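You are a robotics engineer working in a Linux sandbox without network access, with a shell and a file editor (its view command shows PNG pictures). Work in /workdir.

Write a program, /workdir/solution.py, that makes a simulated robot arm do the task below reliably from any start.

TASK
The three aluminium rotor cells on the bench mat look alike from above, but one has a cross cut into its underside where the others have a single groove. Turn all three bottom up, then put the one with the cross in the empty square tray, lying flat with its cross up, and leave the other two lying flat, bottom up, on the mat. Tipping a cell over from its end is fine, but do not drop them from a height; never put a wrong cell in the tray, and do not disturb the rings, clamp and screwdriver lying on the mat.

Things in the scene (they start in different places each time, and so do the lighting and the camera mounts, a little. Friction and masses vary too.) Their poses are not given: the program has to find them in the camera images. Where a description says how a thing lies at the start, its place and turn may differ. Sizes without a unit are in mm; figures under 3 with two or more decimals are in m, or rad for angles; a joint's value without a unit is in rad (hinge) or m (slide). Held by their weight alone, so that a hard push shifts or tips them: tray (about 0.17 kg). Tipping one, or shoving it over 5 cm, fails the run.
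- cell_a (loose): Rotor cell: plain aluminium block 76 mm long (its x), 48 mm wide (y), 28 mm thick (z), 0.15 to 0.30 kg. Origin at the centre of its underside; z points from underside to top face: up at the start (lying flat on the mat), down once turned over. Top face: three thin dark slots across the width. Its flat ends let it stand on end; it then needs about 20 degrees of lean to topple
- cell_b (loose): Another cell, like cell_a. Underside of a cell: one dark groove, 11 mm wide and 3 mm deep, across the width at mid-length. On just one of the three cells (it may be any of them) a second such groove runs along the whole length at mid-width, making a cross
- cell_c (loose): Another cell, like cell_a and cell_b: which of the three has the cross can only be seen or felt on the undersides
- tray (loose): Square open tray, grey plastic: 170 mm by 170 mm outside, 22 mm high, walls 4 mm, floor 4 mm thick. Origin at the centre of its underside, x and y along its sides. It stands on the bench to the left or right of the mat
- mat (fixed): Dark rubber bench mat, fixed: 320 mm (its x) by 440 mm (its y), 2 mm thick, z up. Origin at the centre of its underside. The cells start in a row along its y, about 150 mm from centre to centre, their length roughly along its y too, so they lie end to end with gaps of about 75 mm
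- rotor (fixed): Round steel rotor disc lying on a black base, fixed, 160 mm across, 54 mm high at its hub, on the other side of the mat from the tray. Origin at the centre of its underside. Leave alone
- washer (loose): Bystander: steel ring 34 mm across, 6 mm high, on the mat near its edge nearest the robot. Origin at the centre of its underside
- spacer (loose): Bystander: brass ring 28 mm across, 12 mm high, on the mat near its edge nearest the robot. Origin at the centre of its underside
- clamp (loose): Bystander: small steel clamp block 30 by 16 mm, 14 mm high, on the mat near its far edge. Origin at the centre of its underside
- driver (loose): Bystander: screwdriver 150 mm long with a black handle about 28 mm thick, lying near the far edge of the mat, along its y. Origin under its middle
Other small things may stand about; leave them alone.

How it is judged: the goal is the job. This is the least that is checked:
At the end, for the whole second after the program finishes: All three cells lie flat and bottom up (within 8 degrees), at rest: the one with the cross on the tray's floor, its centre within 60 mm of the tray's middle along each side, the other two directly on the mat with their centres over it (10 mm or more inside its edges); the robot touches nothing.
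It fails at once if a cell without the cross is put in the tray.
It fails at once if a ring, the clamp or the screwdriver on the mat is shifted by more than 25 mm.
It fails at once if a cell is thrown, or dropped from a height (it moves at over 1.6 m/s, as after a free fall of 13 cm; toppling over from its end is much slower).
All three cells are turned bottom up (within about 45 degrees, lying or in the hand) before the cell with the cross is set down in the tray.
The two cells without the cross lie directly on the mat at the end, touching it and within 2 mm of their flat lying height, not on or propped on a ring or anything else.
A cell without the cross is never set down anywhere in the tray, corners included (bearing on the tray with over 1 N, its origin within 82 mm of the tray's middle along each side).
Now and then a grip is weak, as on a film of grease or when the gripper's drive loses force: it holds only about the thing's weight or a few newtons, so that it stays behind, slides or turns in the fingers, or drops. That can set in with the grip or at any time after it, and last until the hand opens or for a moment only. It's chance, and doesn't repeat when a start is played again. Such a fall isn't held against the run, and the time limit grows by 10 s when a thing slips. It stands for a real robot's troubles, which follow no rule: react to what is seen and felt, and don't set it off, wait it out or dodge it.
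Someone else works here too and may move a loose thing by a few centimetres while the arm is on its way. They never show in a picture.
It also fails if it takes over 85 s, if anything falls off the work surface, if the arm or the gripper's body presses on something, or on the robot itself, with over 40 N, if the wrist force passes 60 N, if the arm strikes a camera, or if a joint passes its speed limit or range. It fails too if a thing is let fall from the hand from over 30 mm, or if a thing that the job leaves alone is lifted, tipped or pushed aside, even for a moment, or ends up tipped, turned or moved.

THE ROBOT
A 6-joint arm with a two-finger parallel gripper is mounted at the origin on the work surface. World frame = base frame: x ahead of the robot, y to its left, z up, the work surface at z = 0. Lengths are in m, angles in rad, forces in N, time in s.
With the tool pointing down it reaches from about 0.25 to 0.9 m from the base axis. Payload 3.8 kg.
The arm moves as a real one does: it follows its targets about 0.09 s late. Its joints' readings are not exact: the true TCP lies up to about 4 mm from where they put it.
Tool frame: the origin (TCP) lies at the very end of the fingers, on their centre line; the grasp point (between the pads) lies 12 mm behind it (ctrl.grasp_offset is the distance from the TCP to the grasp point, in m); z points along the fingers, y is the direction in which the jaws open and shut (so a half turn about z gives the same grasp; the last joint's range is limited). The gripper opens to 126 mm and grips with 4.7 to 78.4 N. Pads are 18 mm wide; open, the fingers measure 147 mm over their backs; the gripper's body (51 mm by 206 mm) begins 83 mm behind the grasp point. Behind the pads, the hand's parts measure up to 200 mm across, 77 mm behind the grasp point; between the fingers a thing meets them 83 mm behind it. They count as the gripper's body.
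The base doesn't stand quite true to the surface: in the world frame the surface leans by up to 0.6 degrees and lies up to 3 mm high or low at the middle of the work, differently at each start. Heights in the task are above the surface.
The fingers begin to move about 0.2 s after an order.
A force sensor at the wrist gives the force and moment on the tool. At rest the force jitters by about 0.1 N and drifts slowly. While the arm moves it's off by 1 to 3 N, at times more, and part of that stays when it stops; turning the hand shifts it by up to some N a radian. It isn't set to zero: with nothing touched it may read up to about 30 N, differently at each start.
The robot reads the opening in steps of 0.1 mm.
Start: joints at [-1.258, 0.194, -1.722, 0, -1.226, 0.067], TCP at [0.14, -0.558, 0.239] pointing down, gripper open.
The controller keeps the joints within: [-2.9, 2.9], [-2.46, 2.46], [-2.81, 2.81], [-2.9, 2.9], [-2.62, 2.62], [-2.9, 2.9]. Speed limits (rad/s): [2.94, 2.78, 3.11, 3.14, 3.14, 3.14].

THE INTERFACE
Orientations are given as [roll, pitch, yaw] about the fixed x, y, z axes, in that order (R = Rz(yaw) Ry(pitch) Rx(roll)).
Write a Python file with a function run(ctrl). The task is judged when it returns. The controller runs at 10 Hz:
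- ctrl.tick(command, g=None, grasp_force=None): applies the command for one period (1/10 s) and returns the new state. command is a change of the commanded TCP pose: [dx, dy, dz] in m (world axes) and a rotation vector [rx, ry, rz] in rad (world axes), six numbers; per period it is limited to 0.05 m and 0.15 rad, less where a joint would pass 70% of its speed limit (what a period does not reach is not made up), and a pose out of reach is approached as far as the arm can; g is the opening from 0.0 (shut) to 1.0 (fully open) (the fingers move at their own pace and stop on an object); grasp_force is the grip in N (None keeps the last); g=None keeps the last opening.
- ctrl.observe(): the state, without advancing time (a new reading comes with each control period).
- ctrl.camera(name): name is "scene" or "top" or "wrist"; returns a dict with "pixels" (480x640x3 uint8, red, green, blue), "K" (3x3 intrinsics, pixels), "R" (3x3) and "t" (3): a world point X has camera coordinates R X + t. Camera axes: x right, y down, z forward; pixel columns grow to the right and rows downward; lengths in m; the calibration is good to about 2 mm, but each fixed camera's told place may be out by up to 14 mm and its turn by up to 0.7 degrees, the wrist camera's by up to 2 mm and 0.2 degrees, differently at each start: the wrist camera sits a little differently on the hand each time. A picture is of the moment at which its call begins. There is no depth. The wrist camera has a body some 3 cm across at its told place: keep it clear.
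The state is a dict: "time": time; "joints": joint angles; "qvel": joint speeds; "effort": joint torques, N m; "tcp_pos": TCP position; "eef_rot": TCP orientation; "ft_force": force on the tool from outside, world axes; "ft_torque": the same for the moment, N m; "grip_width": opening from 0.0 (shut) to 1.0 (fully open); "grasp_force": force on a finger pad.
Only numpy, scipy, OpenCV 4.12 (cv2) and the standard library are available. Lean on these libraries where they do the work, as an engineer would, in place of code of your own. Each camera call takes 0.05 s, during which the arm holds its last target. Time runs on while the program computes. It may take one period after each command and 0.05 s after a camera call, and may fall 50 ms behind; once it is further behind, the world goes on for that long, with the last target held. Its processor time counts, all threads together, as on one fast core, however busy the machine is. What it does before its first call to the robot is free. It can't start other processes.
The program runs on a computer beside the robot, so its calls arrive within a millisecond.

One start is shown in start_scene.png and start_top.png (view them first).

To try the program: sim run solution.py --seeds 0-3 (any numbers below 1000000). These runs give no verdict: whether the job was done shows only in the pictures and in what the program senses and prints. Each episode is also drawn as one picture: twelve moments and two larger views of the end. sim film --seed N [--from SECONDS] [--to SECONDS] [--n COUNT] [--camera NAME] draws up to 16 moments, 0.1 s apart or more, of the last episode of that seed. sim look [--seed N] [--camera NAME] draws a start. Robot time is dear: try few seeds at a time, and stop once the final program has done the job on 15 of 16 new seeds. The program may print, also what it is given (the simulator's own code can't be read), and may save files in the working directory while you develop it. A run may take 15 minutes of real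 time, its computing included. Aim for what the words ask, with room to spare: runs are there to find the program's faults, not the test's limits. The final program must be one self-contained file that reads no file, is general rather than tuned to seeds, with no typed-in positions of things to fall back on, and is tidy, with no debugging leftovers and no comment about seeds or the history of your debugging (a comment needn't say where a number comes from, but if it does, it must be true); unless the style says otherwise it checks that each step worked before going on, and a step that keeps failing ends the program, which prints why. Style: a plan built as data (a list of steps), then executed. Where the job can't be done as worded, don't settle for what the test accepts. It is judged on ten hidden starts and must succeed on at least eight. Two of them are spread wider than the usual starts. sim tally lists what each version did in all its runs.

View /workdir/start_scene.png

View /workdir/start_top.png

```bash
cd /workdir; ls -la; sim --help; sim run --help; sim look --help; sim film --help; nproc; python3 -V
```

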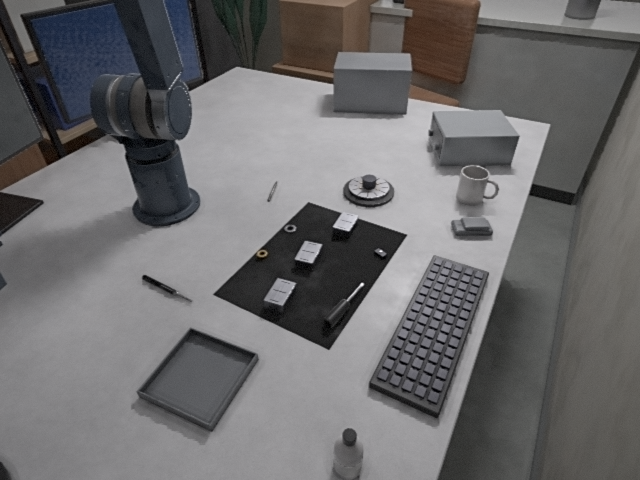

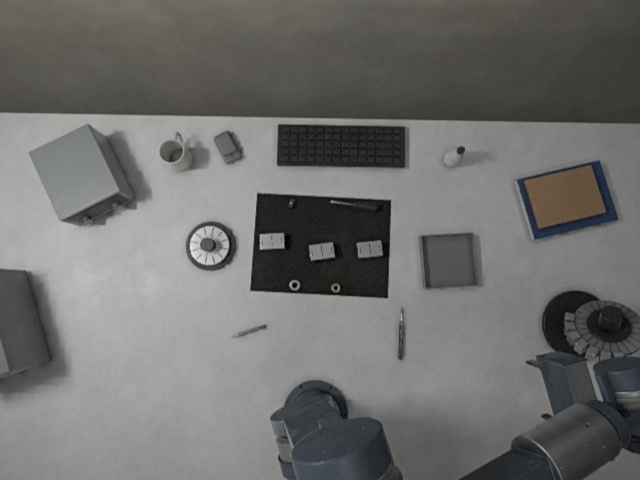

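```text
total 764
drwxr-xr-x  3 agent agent   4096 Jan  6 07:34 .
drwxr-xr-x 23 root  root    4096 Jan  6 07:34 ..
drwxr-xr-x  2 agent agent   4096 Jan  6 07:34 pics
-rw-r--r--  1 agent agent 398762 Jan  1  1970 start_scene.png
-rw-r--r--  1 agent agent 367165 Jan  1  1970 start_top.png
usage: sim [-h] {run,look,film,tally} ...

positional arguments:
  {run,look,film,tally}

options:
  -h, --help            show this help message and exit
usage: sim run [-h] [--seeds SEEDS] [--film] program

positional arguments:
  program

options:
  -h, --help     show this help message and exit
  --seeds SEEDS
  --film
usage: sim look [-h] [--seed SEED] [--camera CAMERA]

options:
  -h, --help       show this help message and exit
  --seed SEED
  --camera CAMERA
usage: sim film [-h] [--seed SEED] [--from START] [--to STOP] [--n N]
                [--camera CAMERA]

options:
  -h, --help       show this help message and exit
  --seed SEED
  --from START
  --to STOP
  --n N
  --camera CAMERA
4
Python 3.13.15
```

```bash
cd /workdir; mkdir -p d; cat > probe.py <<'E'
import numpy as np, cv2, pickle
from scipy.spatial.transform import Rotation as Ro
def run(ctrl):
    log=[]; pics=[]
    s=ctrl.observe(); print(s, ctrl.grasp_offset, [a for a in dir(ctrl) if a[0]!='_'])
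    P=np.array(s['tcp_pos']); R=Ro.from_euler('xyz',s['eef_rot'])
    def snap(tag,names=('wrist',)):
        for n in names:
            c=ctrl.camera(n); pics.append((tag,n,c,ctrl.observe())); cv2.imwrite(f'd/p_{tag}_{n}.png',c['pixels'][:,:,::-1])
    def go(p,r,n,g=None):
        nonlocal P,R
        p0=P.copy(); r0=R; rv=(r*r0.inv()).as_rotvec()
        for i in range(1,n+1):
            u=i/n; u=u*u*(3-2*u)
            pn=p0+(np.array(p)-p0)*u; rn=Ro.from_rotvec(rv*u)*r0
            s=ctrl.tick(np.r_[pn-P,(rn*R.inv()).as_rotvec()],g); P=pn;R=rn; log.append((s,P,R.as_matrix()))
        for i in range(4): log.append((ctrl.tick(np.zeros(6)),P,R.as_matrix()))
        s=log[-1][0]; print(np.round(s['joints'],2),np.round(s['tcp_pos']-P,4),np.round(s['ft_force'],1))
    snap('s',('wrist','top','scene'))
    for _,n,c,s in pics: print(n,c['K'],c['R'],-c['R'].T@c['t'])
    c=pics[0][2]; print('cam in tool',R.inv().apply(-c['R'].T@c['t']-P), R.inv().as_matrix()@c['R'].T)
    D=lambda yaw:Ro.from_euler('xyz',[np.pi,0,yaw])
    yaw=s['eef_rot'][2]; y=np.pi/2 if yaw>0 else -np.pi/2
    print('yaw',yaw)
    go([0.5,0,0.25],D(y),25); snap('a',('wrist','top','scene'))
    go([0.5,0,0.15],Ro.from_rotvec([0.785,0,0])*D(y),15); snap('b',('wrist','top','scene'))
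    go([0.5,0,0.15],Ro.from_rotvec([-0.785,0,0])*D(y),20); snap('c',('wrist','top','scene'))
    go([0.5,0,0.12],D(y),12); snap('d')
    for g in (0.0,1.0):
        for i in range(15):
            s=ctrl.tick(np.zeros(6),g); print(round(s['grip_width']*126,1),end=' ')
    pickle.dump((log,pics),open('d/probe.pkl','wb'))
E
sim run probe.py --seeds 0; ls pics d
```

```text
seed 0: ran (13.75 s)
  peaks (forces smoothed over 0.04 s; joint_speed as a share of its limit): {'wrist_N': 1.16, 'joint_speed': 0.48}
  printed:
    {'time': 0.0, 'joints': array([-1.25780199e+00,  1.94206113e-01, -1.72324573e+00,  7.76771406e-05,
           -1.22570372e+00,  6.71884368e-02]), 'qvel': array([ 2.81555734e-04,  1.70013514e-04,  1.03898043e-02, -3.57539084e-04,
           -7.00584691e-04, -9.09622982e-05]), 'effort': array([-9.12181138e-02, -3.39894883e+01,  3.42687697e+01, -8.88715488e-01,
            2.46123588e-02,  2.18006459e-03]), 'tcp_pos': array([ 0.13977702, -0.55724489,  0.23769439]), 'eef_rot': array([ 3.14156061e+00,  1.56428700e-03, -1.32501679e+00]), 'ft_force': array([  5.73059953,  11.01956457, -18.45811148]), 'ft_torque': array([ 0.38550621, -0.01754119,  0.11026586]), 'grasp_force': 0.0, 'grip_width': 0.9997225745085607} 0.0115 ['MotionError', 'camera', 'grasp_offset', 'observe', 'tick']
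    wrist [[442.48218318   0.         323.32299084]
     [  0.         442.48218318 227.83560944]
     [  0.           0.           1.        ]] [[-9.69837932e-01 -2.43749199e-01  8.44510918e-04]
     [-2.36455541e-01  9.41647660e-01  2.39558888e-01]
     [-5.91875188e-02  2.32133608e-01 -9.70881468e-01]] [ 0.13778336 -0.63159247  0.41716915]
    top [[405.57652154   0.         318.47125442]
     [  0.         405.57652154 242.90626968]
     [  0.           0.           1.        ]] [[-0.01302972 -0.99990492 -0.00451495]
     [-0.99466061  0.01342341 -0.10232347]
     [ 0.10237435  0.00315759 -0.99474093]] [ 0.38556364 -0.00442268  1.29262282]
    scene [[444.16564355   0.         313.72231517]
     [  0.         444.16564355 240.51817172]
     [  0.           0.           1.        ]] [[ 0.88465856  0.46623536  0.00195552]
     [ 0.30429677 -0.57420017 -0.76006424]
     [-0.35324597  0.67299239 -0.649845  ]] [ 0.90377081 -0.75998647  0.79089686]
    cam in tool [ 0.07134736  0.0200292  -0.17958594] [[ 4.49009913e-04 -9.71255358e-01 -2.38039550e-01]
     [ 9.99999569e-01  2.42535195e-04  8.96683393e-04]
     [-8.13175582e-04 -2.38039850e-01  9.71255048e-01]]
    yaw -1.3250262618769406
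    [ 0.08  0.02 -1.88  0.   -1.23  1.65] [-0.0004  0.0004  0.0007] [  6.6  10.7 -18.6]
    [-0.41  0.37 -1.85  0.72 -1.37  0.84] [-0.0001 -0.0004  0.0001] [  6.3  10.2 -16.5]
    [ 0.5   0.37 -1.98 -0.7  -1.31  2.45] [ 0.0003 -0.0007  0.0016] [  6.6   9.6 -20.6]
    [ 0.08  0.17 -2.01 -0.   -0.96  1.65] [-0.0008  0.0002 -0.0002] [  6.4  10.8 -18.4]
    126.0 126.0 112.1 90.6 68.3 45.9 23.5 4.2 0.5 0.5 0.5 0.5 0.5 0.5 0.5 0.5 0.5 14.4 35.8 58.2 80.5 103.0 121.8 125.5 126.0 126.0 126.0 126.0 126.0 126.0 
seed 0 drawn, picture: /workdir/pics/film_1_0.png
1 run
d:
p_a_scene.png
p_a_top.png
p_a_wrist.png
p_b_scene.png
p_b_top.png
p_b_wrist.png
p_c_scene.png
p_c_top.png
p_c_wrist.png
p_d_wrist.png
p_s_scene.png
p_s_top.png
p_s_wrist.png
probe.pkl

pics:
film_1_0.png
```

```bash
cd /workdir; cat > mont.py <<'E'
import sys,cv2,numpy as np
def mont(fs,out,cols=3):
    im=[cv2.imread(f) if isinstance(f,str) else f for f in fs]
    while len(im)%cols: im.append(im[0]*0)
    cv2.imwrite(out,np.vstack([np.hstack(im[i:i+cols]) for i in range(0,len(im),cols)]))
if __name__=='__main__': mont(sys.argv[3:],sys.argv[1],int(sys.argv[2]))
E
python3 mont.py d/m.png 3 d/p_a_wrist.png d/p_b_wrist.png d/p_c_wrist.png d/p_d_wrist.png d/p_b_scene.png d/p_c_scene.png d/p_a_top.png d/p_b_top.png d/p_s_top.png
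```

View /workdir/d/m.png

View /workdir/pics/film_1_0.png

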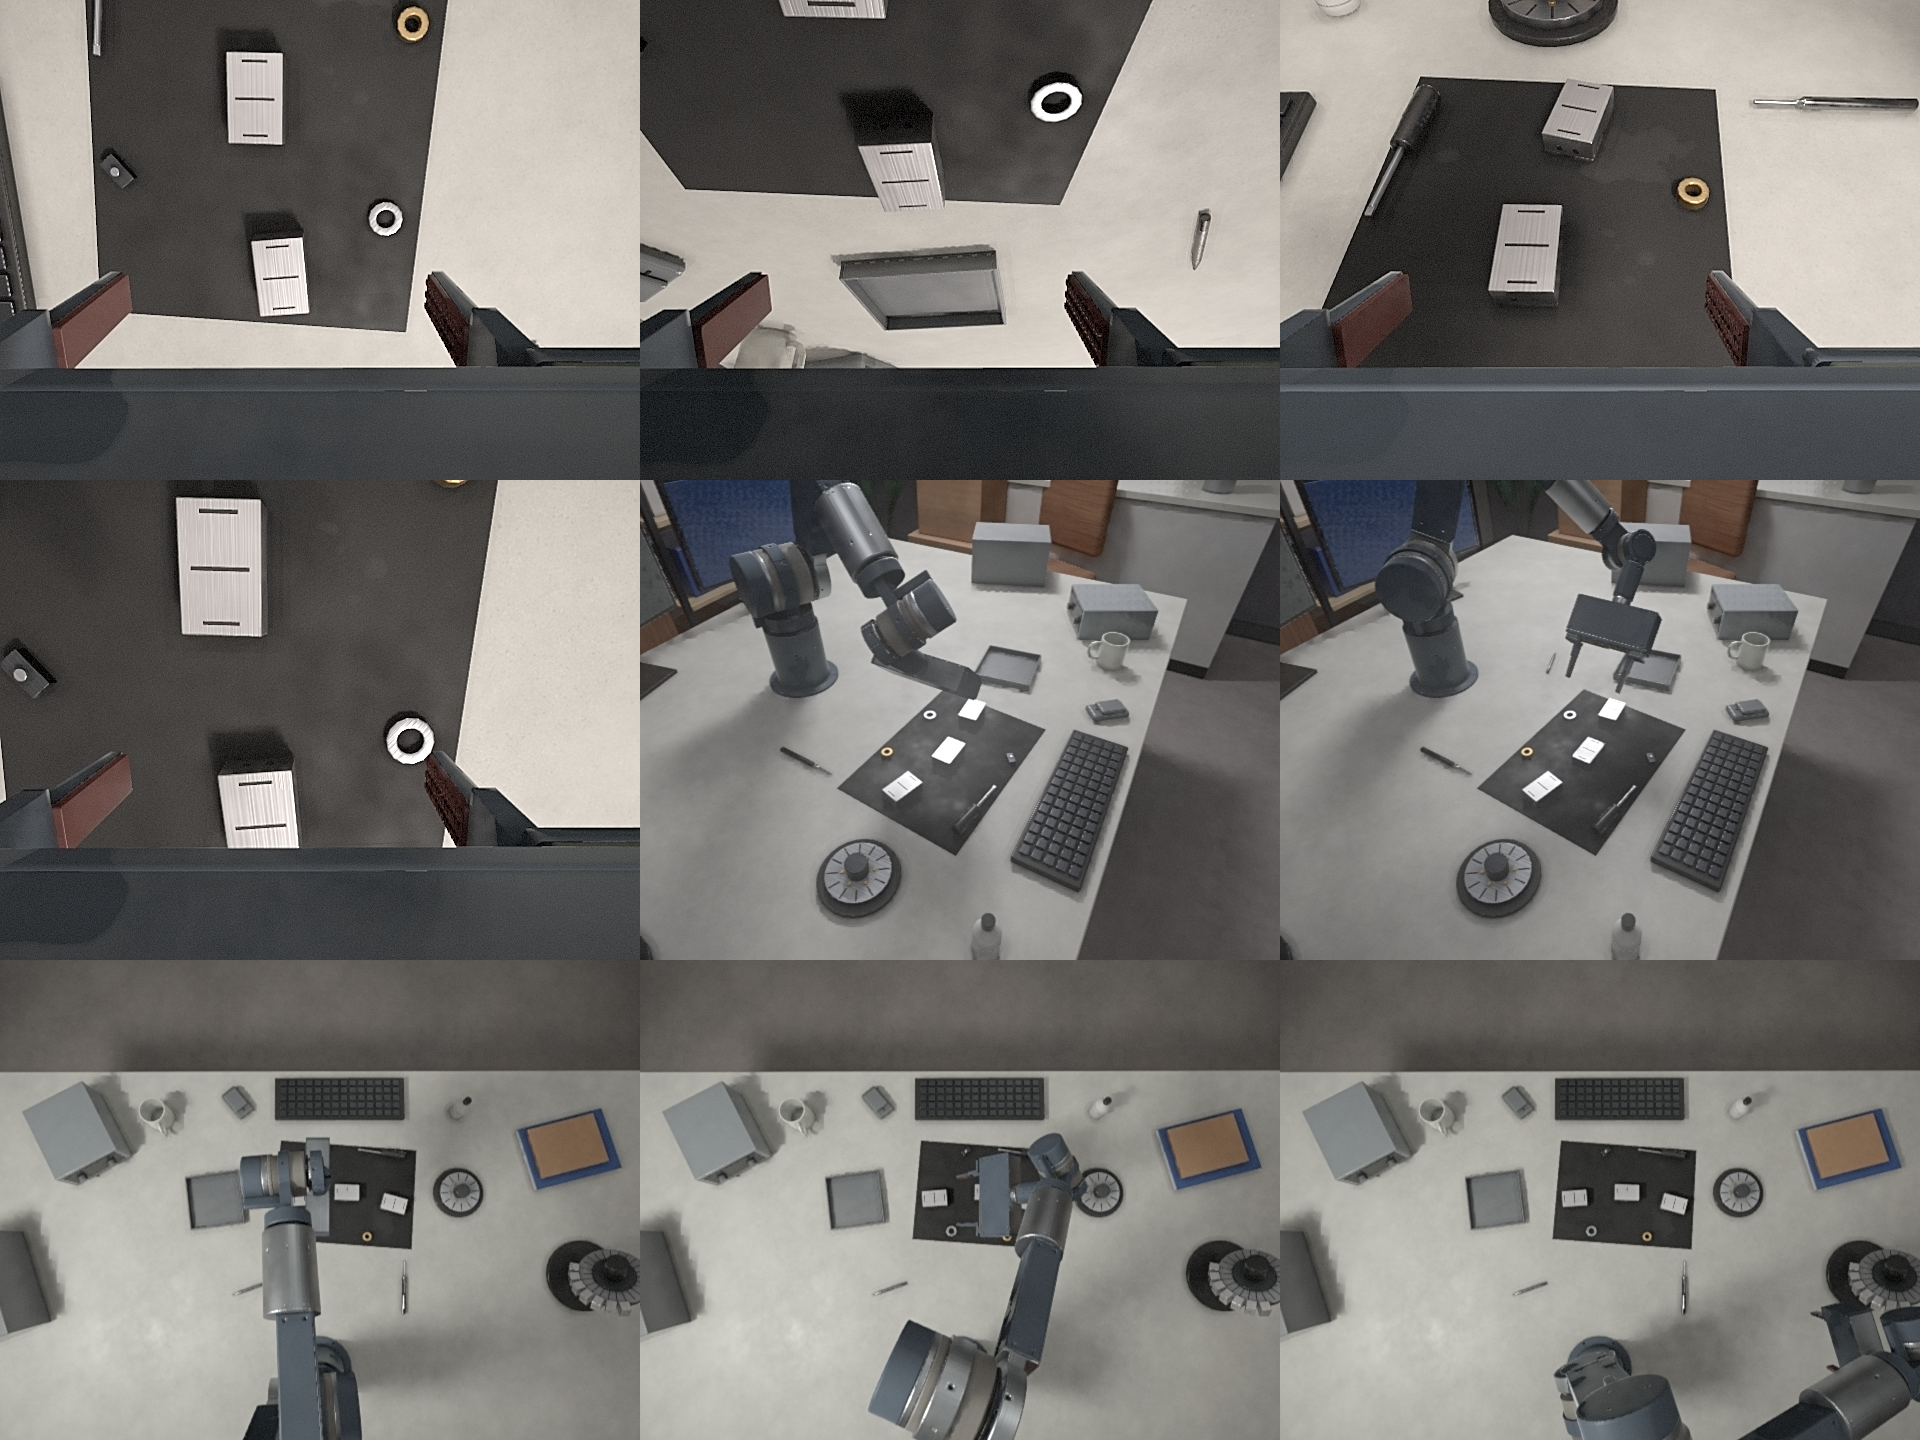

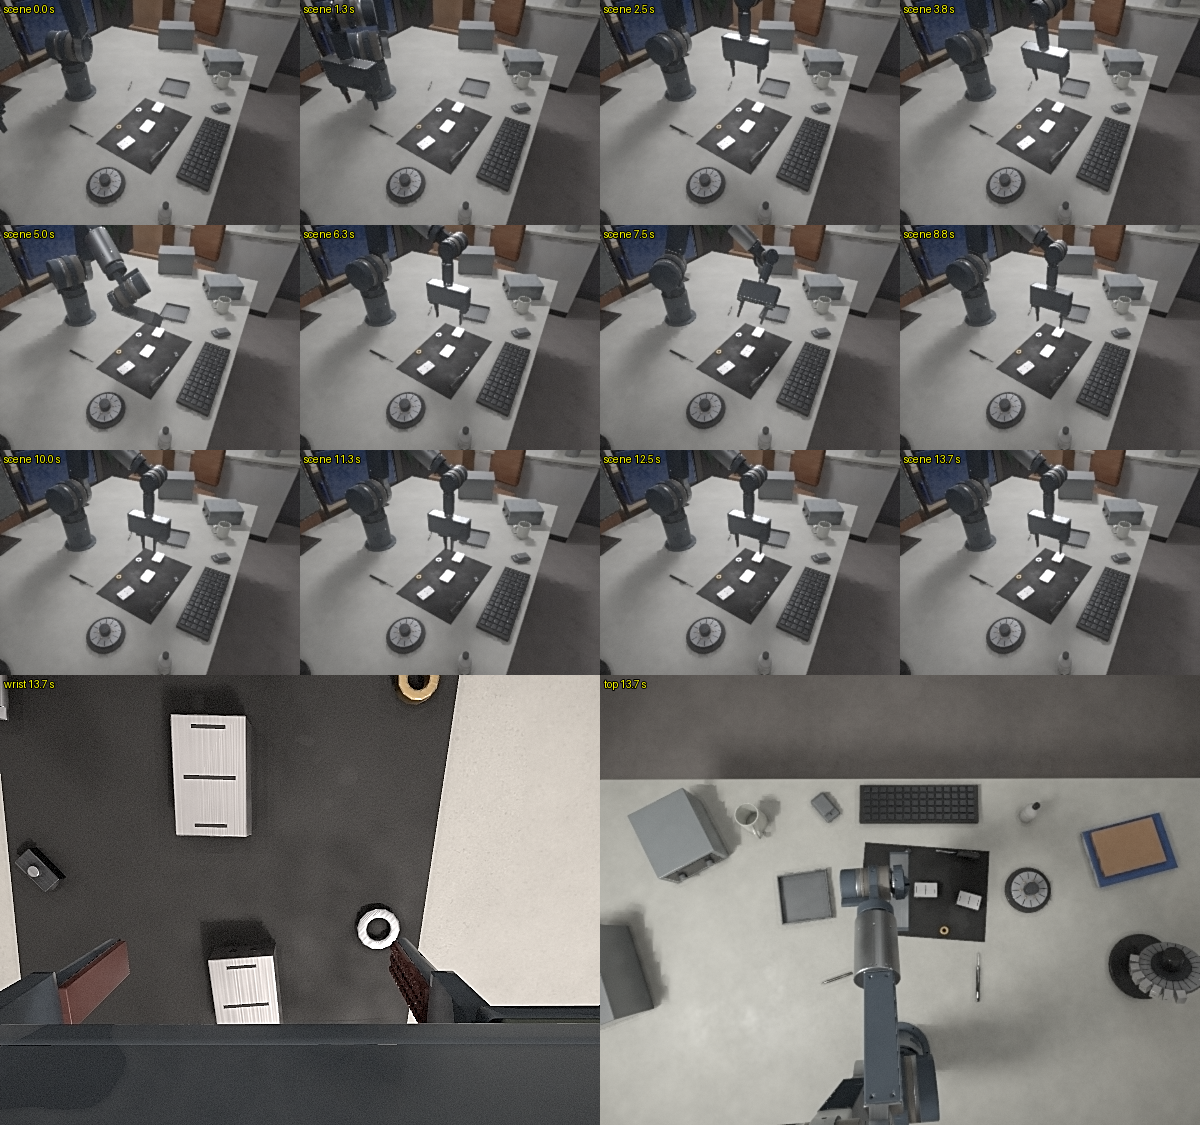

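```bash
cd /workdir; for s in 1 2 3 4 5 6 7 8 9 10 11 12; do sim look --seed $s --camera top; done; ls pics
cat > kin.py <<'E'
import pickle,numpy as np
from scipy.spatial.transform import Rotation as Ro
from scipy.optimize import least_squares
log,pics=pickle.load(open('d/probe.pkl','rb'))
def fk(q,p,sg=(1,1,-1,1,-1,1)):
    R=np.eye(3);x=np.zeros(3)
    for i,ax in enumerate('zyyzyz'):
        x=x+R@p[i]; R=R@Ro.from_euler(ax,q[i]*sg[i]).as_matrix()
    return x,R
import itertools
for sg in itertools.product([1],[1],[-1],[1,-1],[-1],[1,-1]):
    M=[fk(s['joints'],np.zeros((6,3)),sg)[1].T@Ro.from_euler('xyz',s['eef_rot']).as_matrix() for s,_,_ in log]
    print(sg,np.std(M,0).max(),np.round(M[0],2).tolist())
    if np.std(M,0).max()<.01: best=sg
def P(v): return np.array([[0,0,0],[v[0],v[1],v[2]],[0,0,v[3]],[v[4],0,v[5]],[0,0,0],[v[6],v[7],v[8]]])
r=least_squares(lambda v:np.concatenate([fk(s['joints'],P(v),best)[0]-s['tcp_pos'] for s,_,_ in log]),np.ones(9)*.1);print(r.x.round(4),abs(r.fun).max())
for s,p,R in log[:60]: print(round(s['time'],2),np.round(s['tcp_pos']-p,4),np.round(s['ft_force'],2))
E
python3 kin.py
```

```text
picture: /workdir/pics/look_1.png
picture: /workdir/pics/look_2.png
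picture: /workdir/pics/look_3.png
picture: /workdir/pics/look_4.png
picture: /workdir/pics/look_5.png
picture: /workdir/pics/look_6.png
picture: /workdir/pics/look_7.png
picture: /workdir/pics/look_8.png
picture: /workdir/pics/look_9.png
picture: /workdir/pics/look_10.png
picture: /workdir/pics/look_11.png
picture: /workdir/pics/look_12.png
film_1_0.png
look_1.png
look_10.png
look_11.png
look_12.png
look_2.png
look_3.png
look_4.png
look_5.png
look_6.png
look_7.png
look_8.png
look_9.png
(1, 1, -1, 1, -1, 1) 3.0299094816450176e-16 [[-1.0, -0.0, 0.0], [0.0, -1.0, 0.0], [0.0, 0.0, 1.0]]
(1, 1, -1, 1, -1, -1) 0.7072908033334498 [[-0.99, 0.13, 0.0], [-0.13, -0.99, 0.0], [0.0, 0.0, 1.0]]
(1, 1, -1, -1, -1, 1) 0.5277753069020467 [[-1.0, 0.0, 0.0], [-0.0, -1.0, 0.0], [0.0, 0.0, 1.0]]
(1, 1, -1, -1, -1, -1) 0.6226723359817812 [[-0.99, 0.13, -0.0], [-0.13, -0.99, 0.0], [0.0, 0.0, 1.0]]
[ 0.      0.0154  0.3096  0.4598 -0.      0.5157 -0.     -0.054   0.3479] 3.945023752116583e-10
0.25 [-0.0015 -0.0031  0.0004] [  5.67  10.83 -18.45]
0.35 [-0.005  -0.0097  0.001 ] [  5.2   10.72 -17.85]
0.45 [-0.0076 -0.0131  0.0012] [  5.55  10.2  -17.83]
0.55 [-0.0094 -0.0146  0.0005] [  5.29  10.94 -19.69]
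0.65 [-0.0111 -0.0166  0.0005] [  5.12  11.78 -18.36]
0.75 [-0.0127 -0.0194  0.0008] [  4.05   9.85 -17.78]
0.85 [-0.0143 -0.0218  0.0008] [  5.85   9.61 -18.33]
0.95 [-0.0157 -0.0238  0.0008] [  5.01   9.86 -19.26]
1.05 [-0.0166 -0.0258  0.0008] [  5.64  10.98 -18.32]
1.15 [-0.0169 -0.0278  0.0009] [  6.35  10.88 -18.64]
1.25 [-0.0167 -0.0296  0.001 ] [  5.44  10.89 -18.44]
1.35 [-0.0164 -0.0305  0.0011] [  5.29  11.92 -20.17]
1.45 [-0.0164 -0.0305  0.0012] [  5.85   9.68 -18.68]
1.55 [-0.016  -0.0301  0.0013] [  5.88  11.8  -18.31]
1.65 [-0.0155 -0.0293  0.0013] [  6.94  11.65 -16.84]
1.75 [-0.017  -0.0271  0.0006] [  5.92  12.09 -19.2 ]
1.85 [-0.0178 -0.0252  0.0008] [  6.85  10.89 -19.13]
1.95 [-0.0167 -0.0235  0.0014] [  7.79  11.15 -19.05]
2.05 [-0.0155 -0.0214  0.0016] [  7.78  11.26 -18.32]
2.15 [-0.0143 -0.0189  0.0016] [  5.84  11.9  -19.03]
2.25 [-0.0126 -0.0161  0.0017] [  6.89  11.18 -17.7 ]
2.35 [-0.0105 -0.013   0.0018] [  6.75  11.22 -18.92]
2.45 [-0.0081 -0.0094  0.0019] [  6.52  11.98 -18.81]
2.55 [-0.0052 -0.0056  0.0019] [  6.5   11.35 -18.56]
2.65 [-0.002  -0.0015  0.0018] [  7.07  11.39 -18.48]
2.75 [-0.0002  0.0004  0.0012] [  6.54  11.28 -18.87]
2.85 [-0.0004  0.0004  0.0008] [  6.19  10.57 -18.67]
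2.95 [-0.0005  0.0004  0.0007] [  6.43  10.84 -18.53]
3.05 [-0.0004  0.0004  0.0007] [  6.56  10.73 -18.56]
3.3 [0.0002 0.     0.0021] [  6.56  11.22 -18.57]
3.4 [-0.0003 -0.      0.0045] [  6.    10.99 -18.02]
3.5 [-0.0013  0.0009  0.0067] [  6.37  11.68 -18.61]
3.6 [-0.0004  0.0007  0.0089] [  5.86  11.18 -18.89]
3.7 [0.0003 0.0006 0.0108] [  6.33  10.77 -17.59]
3.8 [0.0008 0.0005 0.0121] [  6.55  10.66 -17.12]
3.9 [ 0.0021 -0.0001  0.0124] [  6.49  10.5  -18.23]
4.0 [ 0.0028 -0.0008  0.0116] [  5.64  11.34 -17.46]
4.1 [ 0.0008 -0.0009  0.0099] [  6.76  10.   -17.08]
4.2 [-0.0008 -0.0008  0.0081] [  6.78   9.92 -16.45]
4.3 [-0.0008 -0.0011  0.007 ] [  6.68  10.09 -16.67]
4.4 [-0.0008 -0.0014  0.0057] [  5.72  10.54 -16.79]
4.5 [-0.0009 -0.0016  0.0039] [  6.52  10.09 -17.14]
4.6 [-0.001  -0.0017  0.0018] [  6.67  10.21 -16.91]
4.7 [-0.0008 -0.0014 -0.0001] [  6.23   9.79 -16.66]
4.8 [-0.0005 -0.0011 -0.0006] [  6.35  10.04 -16.92]
4.9 [-0.0002 -0.0007 -0.0001] [  6.57  10.18 -16.27]
5.0 [-0.0002 -0.0005  0.    ] [  6.27  10.24 -16.42]
5.1 [-0.0001 -0.0004  0.0001] [  6.29  10.15 -16.52]
5.35 [-0.0001 -0.0003  0.0002] [  6.46  10.28 -16.4 ]
5.45 [ 0.0014 -0.0011  0.0016] [  6.12  10.09 -16.17]
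5.55 [ 0.0031 -0.0038  0.0016] [  6.7    9.69 -16.08]
5.65 [ 0.0025 -0.0031  0.0021] [  5.88  10.22 -16.32]
5.75 [ 0.0022 -0.0028  0.0023] [  6.57   9.86 -16.56]
5.85 [ 0.002  -0.0029  0.0026] [  6.62  10.11 -17.25]
5.95 [ 0.0018 -0.003   0.0028] [  7.26  10.33 -16.84]
6.05 [ 0.0015 -0.003   0.0032] [  6.32  10.53 -17.24]
6.15 [ 0.0012 -0.0029  0.0035] [  6.2   10.87 -17.29]
6.25 [ 0.0009 -0.0026  0.0038] [  5.67  10.53 -17.85]
6.35 [ 0.0006 -0.0021  0.0039] [  6.33  10.68 -18.3 ]
6.45 [ 0.0033 -0.001   0.0065] [  6.98  11.28 -18.92]
```

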